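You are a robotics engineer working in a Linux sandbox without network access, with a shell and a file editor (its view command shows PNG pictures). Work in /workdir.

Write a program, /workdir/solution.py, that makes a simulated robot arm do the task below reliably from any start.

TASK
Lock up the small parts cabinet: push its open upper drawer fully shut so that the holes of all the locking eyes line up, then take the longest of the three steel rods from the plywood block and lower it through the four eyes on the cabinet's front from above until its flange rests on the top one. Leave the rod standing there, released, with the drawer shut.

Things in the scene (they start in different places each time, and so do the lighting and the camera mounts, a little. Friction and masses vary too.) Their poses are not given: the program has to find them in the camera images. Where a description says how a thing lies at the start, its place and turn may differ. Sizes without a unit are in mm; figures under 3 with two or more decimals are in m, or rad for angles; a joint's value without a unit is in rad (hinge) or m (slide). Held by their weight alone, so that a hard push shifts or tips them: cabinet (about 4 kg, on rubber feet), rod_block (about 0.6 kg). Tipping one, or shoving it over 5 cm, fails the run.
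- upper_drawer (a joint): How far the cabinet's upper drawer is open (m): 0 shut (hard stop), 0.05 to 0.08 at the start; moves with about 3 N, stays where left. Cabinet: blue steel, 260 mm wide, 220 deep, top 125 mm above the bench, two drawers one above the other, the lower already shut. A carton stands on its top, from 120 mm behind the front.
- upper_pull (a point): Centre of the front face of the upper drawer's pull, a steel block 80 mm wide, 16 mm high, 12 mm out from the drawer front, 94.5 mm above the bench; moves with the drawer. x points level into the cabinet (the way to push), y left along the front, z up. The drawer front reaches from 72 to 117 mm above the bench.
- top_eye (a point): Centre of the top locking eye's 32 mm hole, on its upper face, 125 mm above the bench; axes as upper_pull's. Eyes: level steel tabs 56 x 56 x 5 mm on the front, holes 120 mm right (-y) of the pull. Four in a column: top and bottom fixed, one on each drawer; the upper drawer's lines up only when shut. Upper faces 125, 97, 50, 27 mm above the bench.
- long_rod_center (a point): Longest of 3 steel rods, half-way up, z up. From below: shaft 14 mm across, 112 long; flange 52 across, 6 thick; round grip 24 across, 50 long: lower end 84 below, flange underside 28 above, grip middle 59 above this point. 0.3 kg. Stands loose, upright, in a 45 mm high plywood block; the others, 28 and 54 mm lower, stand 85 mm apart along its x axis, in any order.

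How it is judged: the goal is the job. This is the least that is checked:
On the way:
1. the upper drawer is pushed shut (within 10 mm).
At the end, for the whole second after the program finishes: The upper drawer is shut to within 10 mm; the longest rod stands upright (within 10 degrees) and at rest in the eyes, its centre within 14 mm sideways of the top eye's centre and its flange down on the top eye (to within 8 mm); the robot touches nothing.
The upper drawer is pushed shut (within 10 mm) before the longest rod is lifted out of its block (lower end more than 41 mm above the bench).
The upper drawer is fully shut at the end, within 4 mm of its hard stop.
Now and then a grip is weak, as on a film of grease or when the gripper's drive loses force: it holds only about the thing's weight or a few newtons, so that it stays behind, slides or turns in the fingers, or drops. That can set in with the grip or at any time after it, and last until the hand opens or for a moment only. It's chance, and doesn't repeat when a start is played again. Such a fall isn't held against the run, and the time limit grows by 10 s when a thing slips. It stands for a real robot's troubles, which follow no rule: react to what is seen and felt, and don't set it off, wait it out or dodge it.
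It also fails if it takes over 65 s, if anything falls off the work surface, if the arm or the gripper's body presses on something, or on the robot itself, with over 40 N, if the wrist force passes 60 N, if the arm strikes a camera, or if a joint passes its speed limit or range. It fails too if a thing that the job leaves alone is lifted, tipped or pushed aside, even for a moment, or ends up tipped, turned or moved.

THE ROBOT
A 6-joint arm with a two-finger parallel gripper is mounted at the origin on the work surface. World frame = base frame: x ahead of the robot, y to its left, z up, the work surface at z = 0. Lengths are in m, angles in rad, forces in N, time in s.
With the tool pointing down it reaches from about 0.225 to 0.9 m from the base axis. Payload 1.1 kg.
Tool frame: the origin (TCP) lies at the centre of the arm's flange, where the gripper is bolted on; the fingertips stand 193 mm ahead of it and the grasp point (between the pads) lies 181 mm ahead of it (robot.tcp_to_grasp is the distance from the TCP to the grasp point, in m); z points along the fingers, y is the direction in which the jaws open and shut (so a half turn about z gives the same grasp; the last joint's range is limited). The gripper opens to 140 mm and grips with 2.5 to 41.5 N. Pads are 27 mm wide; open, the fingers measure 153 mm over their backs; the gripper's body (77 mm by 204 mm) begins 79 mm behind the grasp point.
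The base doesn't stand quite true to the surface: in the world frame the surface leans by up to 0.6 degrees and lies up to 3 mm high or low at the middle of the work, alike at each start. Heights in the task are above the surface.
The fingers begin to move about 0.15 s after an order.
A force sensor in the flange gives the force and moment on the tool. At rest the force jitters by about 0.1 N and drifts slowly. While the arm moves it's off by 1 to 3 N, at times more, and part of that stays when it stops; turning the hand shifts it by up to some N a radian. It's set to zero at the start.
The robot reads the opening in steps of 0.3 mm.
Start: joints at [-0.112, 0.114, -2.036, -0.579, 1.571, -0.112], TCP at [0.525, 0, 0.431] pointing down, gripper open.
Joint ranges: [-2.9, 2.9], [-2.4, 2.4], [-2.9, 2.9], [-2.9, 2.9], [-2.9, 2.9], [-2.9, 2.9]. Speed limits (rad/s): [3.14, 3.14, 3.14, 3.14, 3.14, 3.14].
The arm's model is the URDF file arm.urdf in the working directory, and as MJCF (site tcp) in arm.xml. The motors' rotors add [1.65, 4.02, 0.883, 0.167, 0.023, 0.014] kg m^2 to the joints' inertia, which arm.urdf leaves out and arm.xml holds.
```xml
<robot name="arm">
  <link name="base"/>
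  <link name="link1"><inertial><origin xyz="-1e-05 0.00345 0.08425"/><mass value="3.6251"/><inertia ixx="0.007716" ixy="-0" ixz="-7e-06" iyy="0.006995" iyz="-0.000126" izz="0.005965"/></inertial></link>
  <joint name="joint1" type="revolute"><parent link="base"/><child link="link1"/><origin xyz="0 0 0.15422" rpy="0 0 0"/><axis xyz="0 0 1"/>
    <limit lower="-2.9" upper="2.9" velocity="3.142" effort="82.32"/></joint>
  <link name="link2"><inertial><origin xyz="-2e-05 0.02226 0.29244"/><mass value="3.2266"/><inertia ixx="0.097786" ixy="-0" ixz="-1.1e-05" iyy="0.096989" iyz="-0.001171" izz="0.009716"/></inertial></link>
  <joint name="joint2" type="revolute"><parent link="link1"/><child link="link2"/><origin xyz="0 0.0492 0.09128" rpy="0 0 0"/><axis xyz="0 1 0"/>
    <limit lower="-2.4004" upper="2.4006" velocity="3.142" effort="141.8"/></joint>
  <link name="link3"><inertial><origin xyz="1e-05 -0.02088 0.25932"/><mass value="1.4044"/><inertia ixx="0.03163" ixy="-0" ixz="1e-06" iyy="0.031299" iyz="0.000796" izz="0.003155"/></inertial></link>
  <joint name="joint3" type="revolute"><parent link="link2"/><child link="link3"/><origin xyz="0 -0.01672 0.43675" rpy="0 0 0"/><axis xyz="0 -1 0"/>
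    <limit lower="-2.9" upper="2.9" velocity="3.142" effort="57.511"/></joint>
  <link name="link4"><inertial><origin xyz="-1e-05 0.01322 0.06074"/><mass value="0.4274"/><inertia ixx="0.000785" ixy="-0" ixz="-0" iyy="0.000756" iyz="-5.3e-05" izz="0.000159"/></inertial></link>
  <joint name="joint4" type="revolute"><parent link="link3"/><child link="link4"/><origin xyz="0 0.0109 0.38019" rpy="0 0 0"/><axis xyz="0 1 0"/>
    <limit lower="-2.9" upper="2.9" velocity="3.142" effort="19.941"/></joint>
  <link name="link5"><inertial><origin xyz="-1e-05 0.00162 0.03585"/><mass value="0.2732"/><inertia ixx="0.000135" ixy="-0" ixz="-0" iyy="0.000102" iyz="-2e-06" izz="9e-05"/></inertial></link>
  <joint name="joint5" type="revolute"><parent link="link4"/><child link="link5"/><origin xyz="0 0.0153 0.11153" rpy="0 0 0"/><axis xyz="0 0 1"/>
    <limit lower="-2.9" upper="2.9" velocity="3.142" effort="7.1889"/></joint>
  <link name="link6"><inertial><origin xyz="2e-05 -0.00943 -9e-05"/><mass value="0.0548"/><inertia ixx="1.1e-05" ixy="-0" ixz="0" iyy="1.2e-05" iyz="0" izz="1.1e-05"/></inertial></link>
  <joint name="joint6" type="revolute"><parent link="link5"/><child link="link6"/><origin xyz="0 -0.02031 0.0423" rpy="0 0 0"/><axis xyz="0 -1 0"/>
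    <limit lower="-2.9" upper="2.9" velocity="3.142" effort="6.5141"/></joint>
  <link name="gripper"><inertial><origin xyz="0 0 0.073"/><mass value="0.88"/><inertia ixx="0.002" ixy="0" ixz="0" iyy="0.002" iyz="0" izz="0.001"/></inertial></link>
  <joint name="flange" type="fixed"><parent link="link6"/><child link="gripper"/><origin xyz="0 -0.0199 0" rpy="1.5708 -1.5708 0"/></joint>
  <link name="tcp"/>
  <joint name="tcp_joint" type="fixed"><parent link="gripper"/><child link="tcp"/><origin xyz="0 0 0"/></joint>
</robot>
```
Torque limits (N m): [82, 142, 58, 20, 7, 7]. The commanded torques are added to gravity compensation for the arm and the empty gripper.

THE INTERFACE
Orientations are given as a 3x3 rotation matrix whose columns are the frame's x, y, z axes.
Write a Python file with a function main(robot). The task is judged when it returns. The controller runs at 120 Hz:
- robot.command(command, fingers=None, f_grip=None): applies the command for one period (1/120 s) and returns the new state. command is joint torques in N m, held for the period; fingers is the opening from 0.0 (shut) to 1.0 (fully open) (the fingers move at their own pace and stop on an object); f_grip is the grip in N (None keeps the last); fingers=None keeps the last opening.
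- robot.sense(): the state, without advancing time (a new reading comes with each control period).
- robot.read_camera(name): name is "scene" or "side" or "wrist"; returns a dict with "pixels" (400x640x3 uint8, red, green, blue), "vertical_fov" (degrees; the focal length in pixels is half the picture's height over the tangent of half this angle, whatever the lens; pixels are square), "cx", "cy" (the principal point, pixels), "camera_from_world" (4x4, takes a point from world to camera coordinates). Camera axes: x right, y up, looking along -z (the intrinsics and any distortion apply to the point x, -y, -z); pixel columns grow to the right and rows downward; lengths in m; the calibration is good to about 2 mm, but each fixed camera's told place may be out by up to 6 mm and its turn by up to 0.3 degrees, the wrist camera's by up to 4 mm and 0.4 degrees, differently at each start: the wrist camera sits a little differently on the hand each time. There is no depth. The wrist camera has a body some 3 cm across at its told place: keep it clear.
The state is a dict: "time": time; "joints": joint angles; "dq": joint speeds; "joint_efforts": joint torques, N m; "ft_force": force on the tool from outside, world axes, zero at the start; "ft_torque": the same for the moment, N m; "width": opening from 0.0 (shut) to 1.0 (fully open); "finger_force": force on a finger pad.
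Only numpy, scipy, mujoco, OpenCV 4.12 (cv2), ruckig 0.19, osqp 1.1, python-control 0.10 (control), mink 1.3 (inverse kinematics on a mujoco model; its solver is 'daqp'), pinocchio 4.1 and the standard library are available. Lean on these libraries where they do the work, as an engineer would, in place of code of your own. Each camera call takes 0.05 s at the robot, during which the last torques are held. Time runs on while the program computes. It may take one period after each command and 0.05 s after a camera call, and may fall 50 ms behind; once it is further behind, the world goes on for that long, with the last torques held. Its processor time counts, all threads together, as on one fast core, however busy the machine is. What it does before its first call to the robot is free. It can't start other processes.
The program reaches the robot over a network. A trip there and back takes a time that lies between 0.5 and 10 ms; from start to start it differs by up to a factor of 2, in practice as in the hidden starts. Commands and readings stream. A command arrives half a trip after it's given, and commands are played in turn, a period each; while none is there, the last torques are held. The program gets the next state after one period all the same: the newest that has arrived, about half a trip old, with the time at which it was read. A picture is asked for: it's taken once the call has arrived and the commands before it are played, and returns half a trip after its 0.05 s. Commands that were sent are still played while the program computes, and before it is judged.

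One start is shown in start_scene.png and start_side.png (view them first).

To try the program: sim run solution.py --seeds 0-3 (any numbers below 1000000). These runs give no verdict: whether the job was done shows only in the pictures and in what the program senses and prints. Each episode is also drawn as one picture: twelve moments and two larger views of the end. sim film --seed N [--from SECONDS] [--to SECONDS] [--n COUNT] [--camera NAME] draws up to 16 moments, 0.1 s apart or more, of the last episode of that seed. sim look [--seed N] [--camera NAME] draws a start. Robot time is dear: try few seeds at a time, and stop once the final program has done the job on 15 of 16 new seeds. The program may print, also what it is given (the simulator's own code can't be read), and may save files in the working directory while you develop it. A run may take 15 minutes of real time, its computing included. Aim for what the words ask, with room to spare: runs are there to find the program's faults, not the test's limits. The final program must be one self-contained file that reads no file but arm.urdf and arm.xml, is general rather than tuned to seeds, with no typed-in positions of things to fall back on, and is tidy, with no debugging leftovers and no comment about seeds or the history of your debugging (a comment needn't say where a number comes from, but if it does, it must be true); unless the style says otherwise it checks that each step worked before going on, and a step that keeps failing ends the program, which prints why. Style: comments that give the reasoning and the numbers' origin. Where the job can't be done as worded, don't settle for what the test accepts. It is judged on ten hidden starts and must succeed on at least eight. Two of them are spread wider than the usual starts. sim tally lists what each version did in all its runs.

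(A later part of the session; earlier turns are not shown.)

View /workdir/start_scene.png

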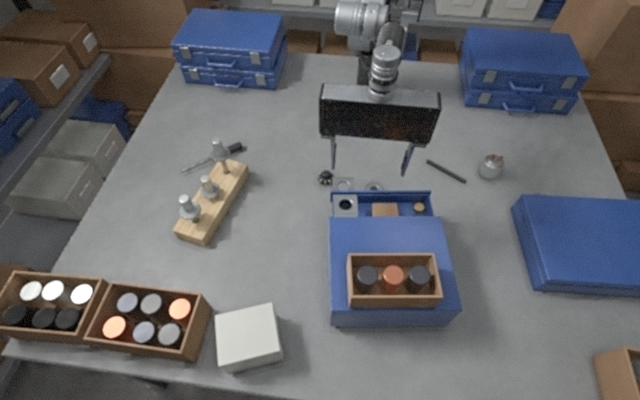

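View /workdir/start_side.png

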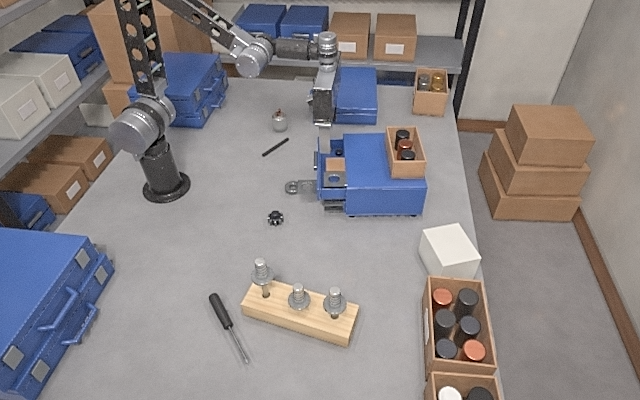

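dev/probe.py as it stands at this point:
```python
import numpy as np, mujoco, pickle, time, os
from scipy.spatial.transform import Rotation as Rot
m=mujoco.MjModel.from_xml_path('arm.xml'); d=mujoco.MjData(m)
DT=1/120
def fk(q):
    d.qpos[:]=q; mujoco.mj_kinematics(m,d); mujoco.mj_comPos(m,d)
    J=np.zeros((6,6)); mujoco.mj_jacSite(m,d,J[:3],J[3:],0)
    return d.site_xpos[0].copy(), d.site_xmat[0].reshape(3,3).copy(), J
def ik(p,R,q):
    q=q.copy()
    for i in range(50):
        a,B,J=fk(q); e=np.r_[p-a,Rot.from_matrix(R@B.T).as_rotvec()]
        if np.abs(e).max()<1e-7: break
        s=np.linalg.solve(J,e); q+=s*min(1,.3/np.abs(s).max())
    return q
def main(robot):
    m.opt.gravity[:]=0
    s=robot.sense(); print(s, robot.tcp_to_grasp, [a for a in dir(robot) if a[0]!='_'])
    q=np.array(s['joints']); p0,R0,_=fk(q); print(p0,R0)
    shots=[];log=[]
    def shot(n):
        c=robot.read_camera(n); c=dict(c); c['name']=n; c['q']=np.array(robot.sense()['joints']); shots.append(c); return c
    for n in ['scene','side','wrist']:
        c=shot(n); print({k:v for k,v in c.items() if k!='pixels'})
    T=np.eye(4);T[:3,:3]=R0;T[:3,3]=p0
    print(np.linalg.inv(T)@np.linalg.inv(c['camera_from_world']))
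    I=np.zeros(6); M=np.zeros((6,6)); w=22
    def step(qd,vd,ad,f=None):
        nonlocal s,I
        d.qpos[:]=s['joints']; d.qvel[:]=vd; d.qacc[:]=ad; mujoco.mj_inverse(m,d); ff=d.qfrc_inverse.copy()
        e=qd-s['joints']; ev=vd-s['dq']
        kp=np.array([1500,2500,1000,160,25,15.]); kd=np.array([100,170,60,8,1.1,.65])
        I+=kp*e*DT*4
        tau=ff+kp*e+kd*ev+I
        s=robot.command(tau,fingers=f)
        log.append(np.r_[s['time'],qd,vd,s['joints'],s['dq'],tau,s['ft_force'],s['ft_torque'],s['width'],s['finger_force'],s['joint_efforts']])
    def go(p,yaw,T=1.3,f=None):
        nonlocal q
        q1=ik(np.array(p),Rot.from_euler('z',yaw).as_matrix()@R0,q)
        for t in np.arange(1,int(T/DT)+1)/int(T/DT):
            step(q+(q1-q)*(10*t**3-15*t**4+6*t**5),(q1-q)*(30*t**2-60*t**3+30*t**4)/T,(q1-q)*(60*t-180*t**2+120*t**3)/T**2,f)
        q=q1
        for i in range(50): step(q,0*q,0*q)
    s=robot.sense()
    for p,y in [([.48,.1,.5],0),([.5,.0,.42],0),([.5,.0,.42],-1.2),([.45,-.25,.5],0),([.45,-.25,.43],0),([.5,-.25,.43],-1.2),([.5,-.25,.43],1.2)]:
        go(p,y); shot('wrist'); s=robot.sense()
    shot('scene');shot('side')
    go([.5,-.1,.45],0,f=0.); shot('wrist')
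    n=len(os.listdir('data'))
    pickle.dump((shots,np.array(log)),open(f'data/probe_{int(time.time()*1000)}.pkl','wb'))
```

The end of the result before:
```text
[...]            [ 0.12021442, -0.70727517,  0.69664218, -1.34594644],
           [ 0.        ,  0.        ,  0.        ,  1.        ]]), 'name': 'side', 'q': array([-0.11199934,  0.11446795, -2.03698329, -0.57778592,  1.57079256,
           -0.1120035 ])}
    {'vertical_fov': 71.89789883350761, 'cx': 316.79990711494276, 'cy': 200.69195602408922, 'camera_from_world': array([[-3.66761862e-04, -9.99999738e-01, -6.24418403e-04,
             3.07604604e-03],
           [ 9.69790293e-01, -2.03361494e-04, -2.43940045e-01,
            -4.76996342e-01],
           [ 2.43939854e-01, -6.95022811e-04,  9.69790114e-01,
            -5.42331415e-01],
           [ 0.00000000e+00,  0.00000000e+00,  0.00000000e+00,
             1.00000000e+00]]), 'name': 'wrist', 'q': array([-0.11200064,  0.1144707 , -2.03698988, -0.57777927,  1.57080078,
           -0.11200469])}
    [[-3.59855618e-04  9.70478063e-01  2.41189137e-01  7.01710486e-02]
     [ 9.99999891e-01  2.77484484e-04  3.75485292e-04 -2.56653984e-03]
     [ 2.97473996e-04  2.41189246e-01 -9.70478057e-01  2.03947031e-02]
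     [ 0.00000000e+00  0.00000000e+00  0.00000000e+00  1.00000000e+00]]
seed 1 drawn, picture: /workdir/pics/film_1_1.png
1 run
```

```bash
cd /workdir; sed -i 's/        for t in np.arange(1,int(T/        T=max(T,np.abs(q1-q).max()*1.875\/2.2)\n&/' dev/probe.py; sim run dev/probe.py --seeds 1-2 | grep -v '^    '; ls data
```

```text
seed 1: ran (16.6 s)
  peaks (forces smoothed over 0.04 s; joint_speed as a share of its limit): {'wrist_N': 0.71, 'joint_speed': 0.71}
  printed:
seed 2: ran (16.6 s)
  peaks (forces smoothed over 0.04 s; joint_speed as a share of its limit): {'wrist_N': 0.72, 'joint_speed': 0.71}
  printed:
seed 1 drawn, picture: /workdir/pics/film_3_1.png
seed 2 drawn, picture: /workdir/pics/film_3_2.png
2 run
probe_1799213713207.pkl
probe_1799213713517.pkl
```

```bash
cd /workdir; cat > dev/v.py <<'E'
import pickle,glob,cv2,numpy as np
np.set_printoptions(precision=4,suppress=True,linewidth=200)
for k,f in enumerate(sorted(glob.glob('data/probe*'))):
    sh,L=pickle.load(open(f,'rb'))
    im=[s['pixels'][...,::-1] for s in sh if s['name']=='wrist']
    cv2.imwrite(f'm{k}.png',np.vstack([np.hstack(im[3*j:3*j+3]) for j in range(3)]))
    e=L[:,1:7]-L[:,13:19]; print(np.abs(e).max(0)); 
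    i=np.where(np.diff(L[:,0])>.02)[0]; print(e[i]); print(L[i,31:37]); print(L[i,25:31]); print(np.diff(L[:,0])[i])
    print(L[-200::10][:,[0,37,38]].T)
    print(L[-300:-260,19:25].std(0), L[-20:,19:25].std(0),L[-20:,13:19].std(0)*1000)
import matplotlib; matplotlib.use('Agg'); import matplotlib.pyplot as P
f,a=P.subplots(4,figsize=(16,12)); a[0].plot(L[:,0],e);a[1].plot(L[:,0],L[:,25:31]);a[2].plot(L[:,0],L[:,31:34]);a[3].plot(L[:,0],L[:,19:25]);P.savefig('p.png')
E
python dev/v.py
```

View /workdir/m0.png

View /workdir/m1.png

```text
[0.0053 0.0019 0.0017 0.004  0.0038 0.0168]
[[-0.0001  0.     -0.     -0.0001  0.0006 -0.0011]
 [ 0.0001 -0.      0.      0.0001 -0.      0.0011]
 [-0.     -0.      0.0001 -0.     -0.     -0.0072]
 [ 0.0002  0.     -0.0001 -0.0001 -0.0001  0.0085]
 [ 0.0002 -0.      0.      0.0001 -0.0001  0.    ]
 [-0.     -0.0001 -0.     -0.      0.0001 -0.0076]
 [ 0.     -0.0001  0.0001 -0.     -0.0001  0.0059]]
[[ 0.4767 -0.1115  0.2336 -0.0094 -0.0128  0.0038]
 [ 0.4756  1.0058 -0.0912 -0.0171 -0.0022  0.0191]
 [-7.3129 -0.3141  0.2956 -0.0138  0.049  -0.119 ]
 [ 0.9598  0.9353 -0.184   0.0119  0.004   0.0279]
 [-0.2442  0.5428  0.2404  0.0104  0.0076 -0.0062]
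 [-7.2622  0.1163  0.0086 -0.0206  0.0466 -0.1352]
 [ 2.6533  7.7207 -0.0876  0.0442  0.0007  0.0441]]
[[ 1.3256 -1.9658  0.8962  0.4127  0.0747  0.0938]
 [-1.3173  1.9751 -0.9482 -0.4135  0.0965 -0.0943]
 [-1.4552  1.8154 -0.8743 -0.4598  0.1168 -0.077 ]
 [-1.1504 -1.5763  0.9235  0.4109 -0.1196  0.1145]
 [ 0.5457  1.8534 -1.0703 -0.4087 -0.1379  0.128 ]
 [ 1.3799  1.8725  0.9882  0.4353  0.1179 -0.087 ]
 [ 1.5609  1.6575 -0.9269 -0.4508 -0.1236  0.0464]]
[0.0583 0.0583 0.0584 0.0667 0.0583 0.0583 0.1667]
[[13.5917 13.675  13.7583 13.8417 13.925  14.0083 14.0917 14.175  14.2583 14.3417 14.425  14.5083 14.5917 14.675  14.7583 14.8417 14.925  15.0083 15.0917 15.175 ]
 [ 1.0006  1.0006  0.9366  0.8178  0.6899  0.5597  0.4295  0.2993  0.1713  0.0457  0.0091  0.0023  0.0023  0.0023  0.0023  0.0023  0.0023  0.0023  0.0023  0.0023]
 [ 0.      0.      0.      0.      0.      0.      0.      0.      0.      0.      0.      0.      0.      0.      0.      0.      0.      0.      0.      0.    ]]
[0.0009 0.001  0.0011 0.0013 0.0014 0.2143] [0.0007 0.0009 0.0009 0.0009 0.007  0.0009] [0.0037 0.0047 0.0036 0.0032 0.4341 0.0036]
[0.0053 0.0019 0.0017 0.0043 0.0037 0.0168]
[[-0.      0.     -0.     -0.0001  0.0006 -0.0012]
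 [ 0.0001 -0.      0.      0.0002 -0.      0.0012]
 [ 0.0001 -0.      0.0001 -0.      0.0001 -0.0072]
 [ 0.0001  0.     -0.0001 -0.0002 -0.0001  0.0085]
 [ 0.0001 -0.      0.      0.0001 -0.0001  0.0001]
 [-0.     -0.     -0.      0.      0.0001 -0.0076]
 [-0.0001 -0.      0.0001 -0.0001 -0.      0.0059]]
[[ 0.5606 -0.5934 -0.5054  0.0027  0.0068  0.0114]
 [ 0.5709 -0.2778  0.4579  0.0029  0.0053  0.0016]
 [-2.2402 -1.4064  0.2775 -0.0058 -0.0085  0.0137]
 [-0.062   0.0143  0.2747 -0.0018  0.002  -0.0048]
 [ 0.0737 -0.8109 -0.2217  0.0115 -0.0062  0.015 ]
 [-2.6077 -1.8834 -0.4122 -0.0032 -0.016   0.0117]
 [-0.6638  2.2932 -0.0871  0.0058  0.0156  0.0135]]
[[ 1.2948 -1.82    0.9874  0.4141  0.074   0.0938]
 [-1.3243  1.7238 -1.0396 -0.4054  0.0933 -0.0924]
 [-1.1019  1.6487 -0.8327 -0.4769  0.1285 -0.0781]
 [-1.2874 -1.6466  0.8863  0.4073 -0.1166  0.1135]
 [ 0.258   2.0553 -0.8023 -0.401  -0.1285  0.1287]
 [ 1.4297  1.9036  0.9625  0.4562  0.1185 -0.0871]
 [ 1.3067  1.8237 -0.9577 -0.5185 -0.1188  0.0445]]
[0.0583 0.0583 0.0584 0.0667 0.0583 0.0583 0.1667]
[[13.5917 13.675  13.7583 13.8417 13.925  14.0083 14.0917 14.175  14.2583 14.3417 14.425  14.5083 14.5917 14.675  14.7583 14.8417 14.925  15.0083 15.0917 15.175 ]
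 [ 1.0006  1.0006  0.9366  0.8178  0.6899  0.5597  0.4295  0.2993  0.1713  0.0457  0.0091  0.0023  0.0023  0.0023  0.0023  0.0023  0.0023  0.0023  0.0023  0.0023]
 [ 0.      0.      0.      0.      0.      0.      0.      0.      0.      0.      0.      0.      0.      0.      0.      0.      0.      0.      0.      0.    ]]
[0.0008 0.0009 0.0011 0.0014 0.0016 0.214 ] [0.0011 0.001  0.0008 0.0009 0.005  0.001 ] [0.0029 0.0042 0.0052 0.0048 0.5727 0.0041]
```

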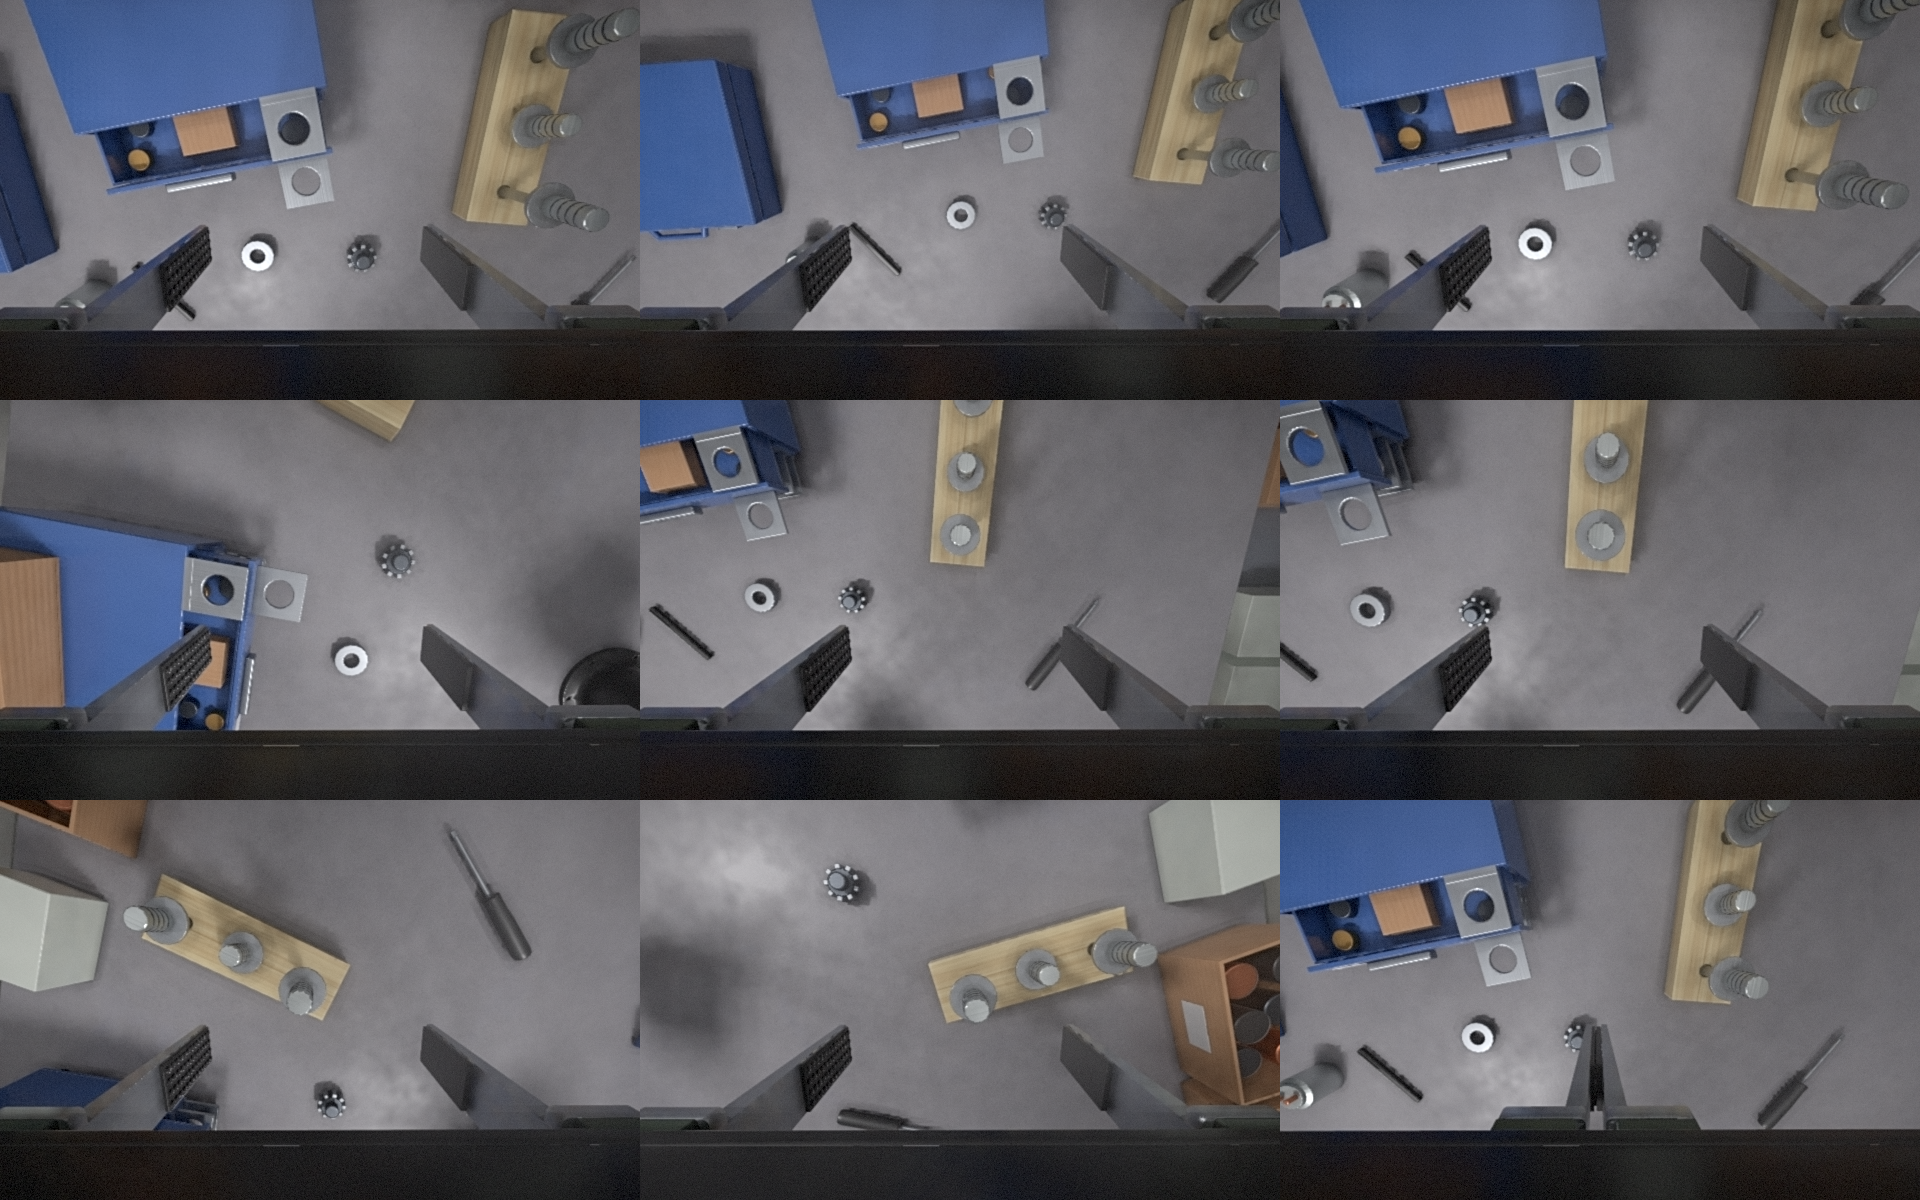

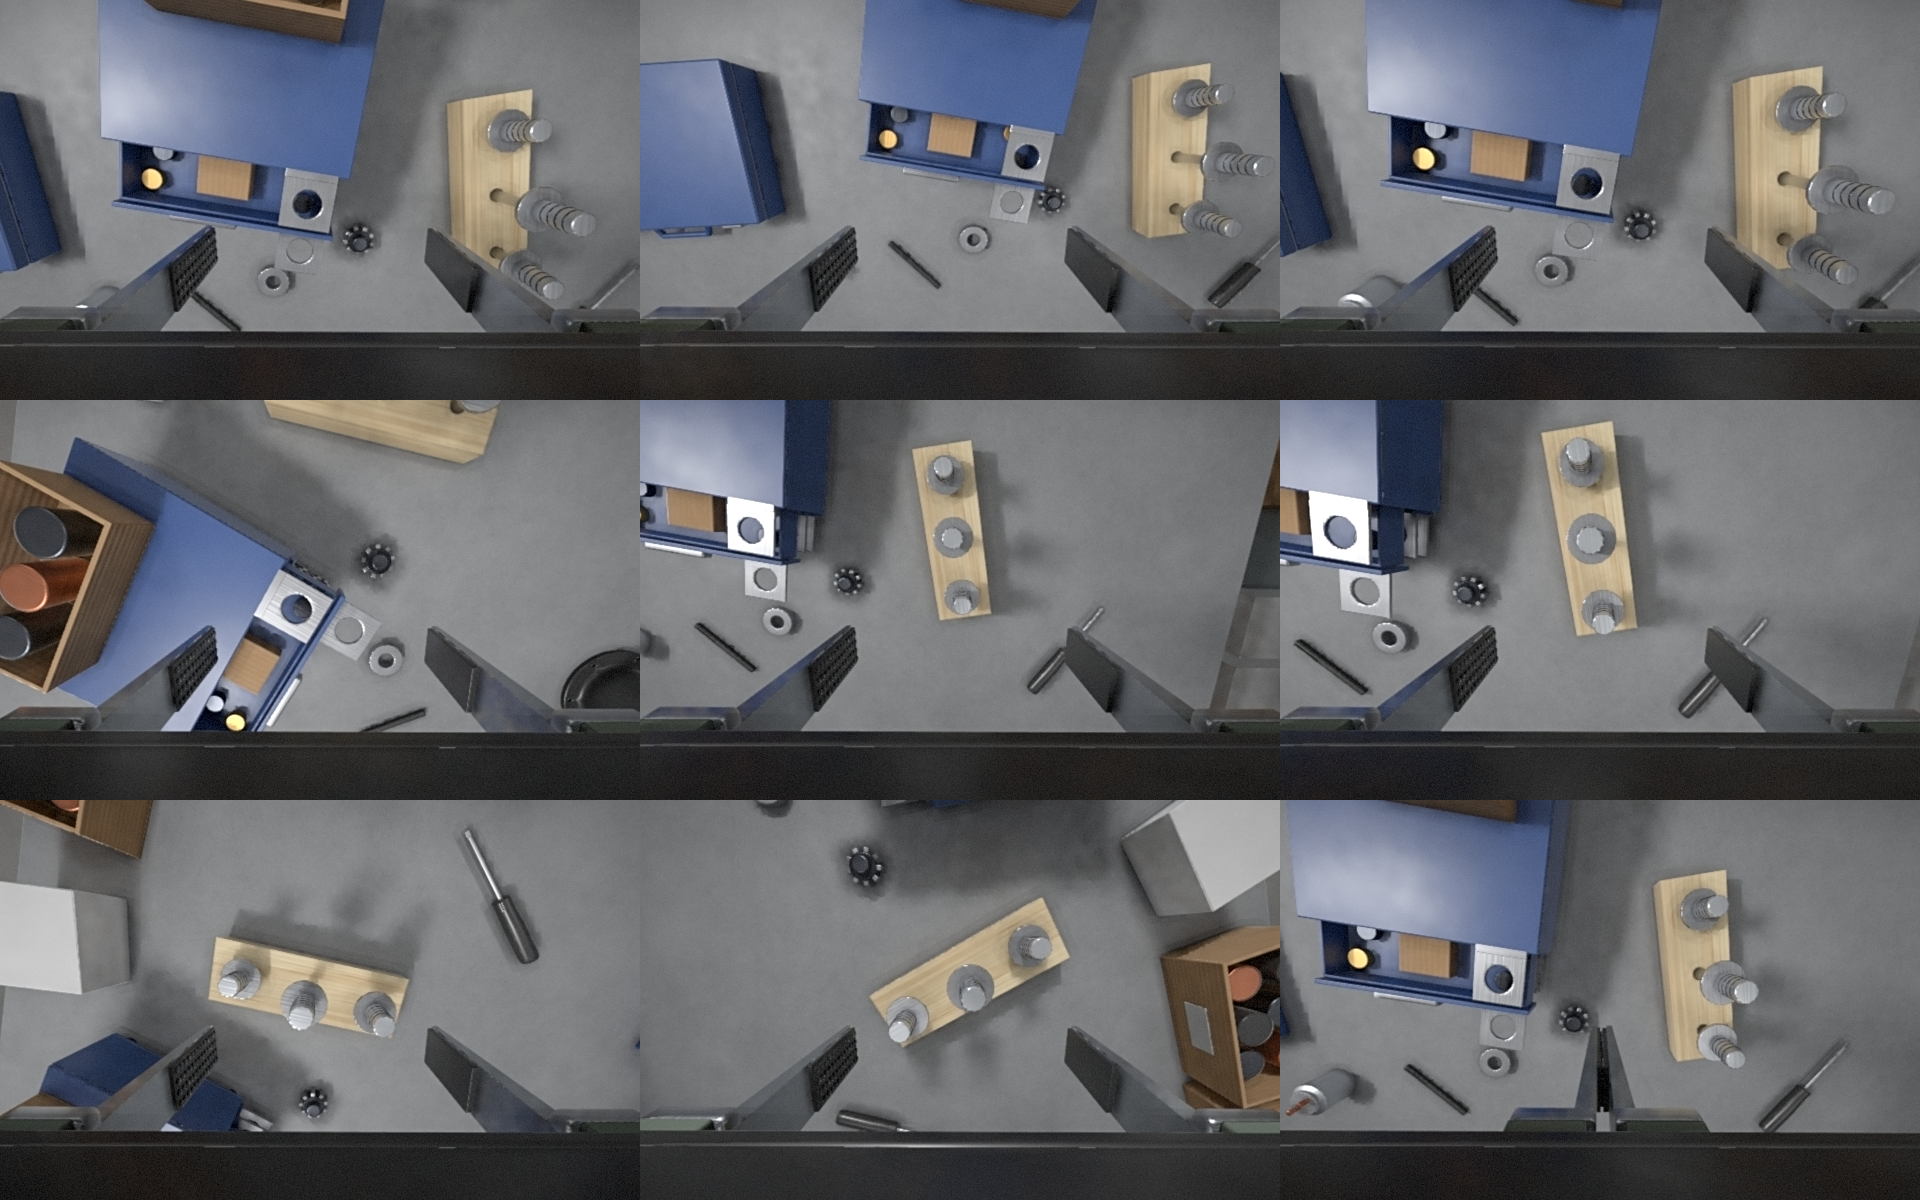

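```bash
cd /workdir; cat > dev/u.py <<'E'
import pickle,glob,cv2,numpy as np
np.set_printoptions(precision=4,suppress=True,linewidth=200)
def proj(c,P):
    T=np.array(c['camera_from_world']); p=P@T[:3,:3].T+T[:3,3]; f=200/np.tan(np.radians(c['vertical_fov'])/2)
    return np.stack([c['cx']+f*p[...,0]/-p[...,2],c['cy']+f*p[...,1]/p[...,2]],-1)
def rect(c,x0,y0,z,h=.16,r=.0005):
    g=np.arange(-h,h,r); X,Y=np.meshgrid(x0-g,y0-g,indexing='ij')
    uv=proj(c,np.stack([X,Y,X*0+z],-1)).astype('f4')
    return cv2.remap(c['pixels'][...,::-1].copy(),uv,None,cv2.INTER_CUBIC)
E
cat > dev/v2.py <<'E'
from u import *
D=[pickle.load(open(f,'rb'))[0] for f in sorted(glob.glob('data/probe*'))]
rows=[np.hstack([rect(s[i],.56,.08,.125) for i in (2,3,5)]) for s in D]
cv2.imwrite('m0.png',np.vstack(rows))
rows=[np.hstack([rect(s[i],.54,-.23,.045) for i in (7,8,9)]) for s in D]
cv2.imwrite('m1.png',np.vstack(rows))
s=D[0]
cv2.imwrite('p.png',np.hstack([cv2.resize(s[1]['pixels'][100:300,280:460,::-1],None,fx=5,fy=5,interpolation=cv2.INTER_CUBIC),cv2.resize(s[4]['pixels'][20:220,450:640,::-1],None,fx=5,fy=5,interpolation=cv2.INTER_CUBIC)]))
E
python dev/v2.py
```

View /workdir/m0.png

View /workdir/m1.png

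View /workdir/p.png

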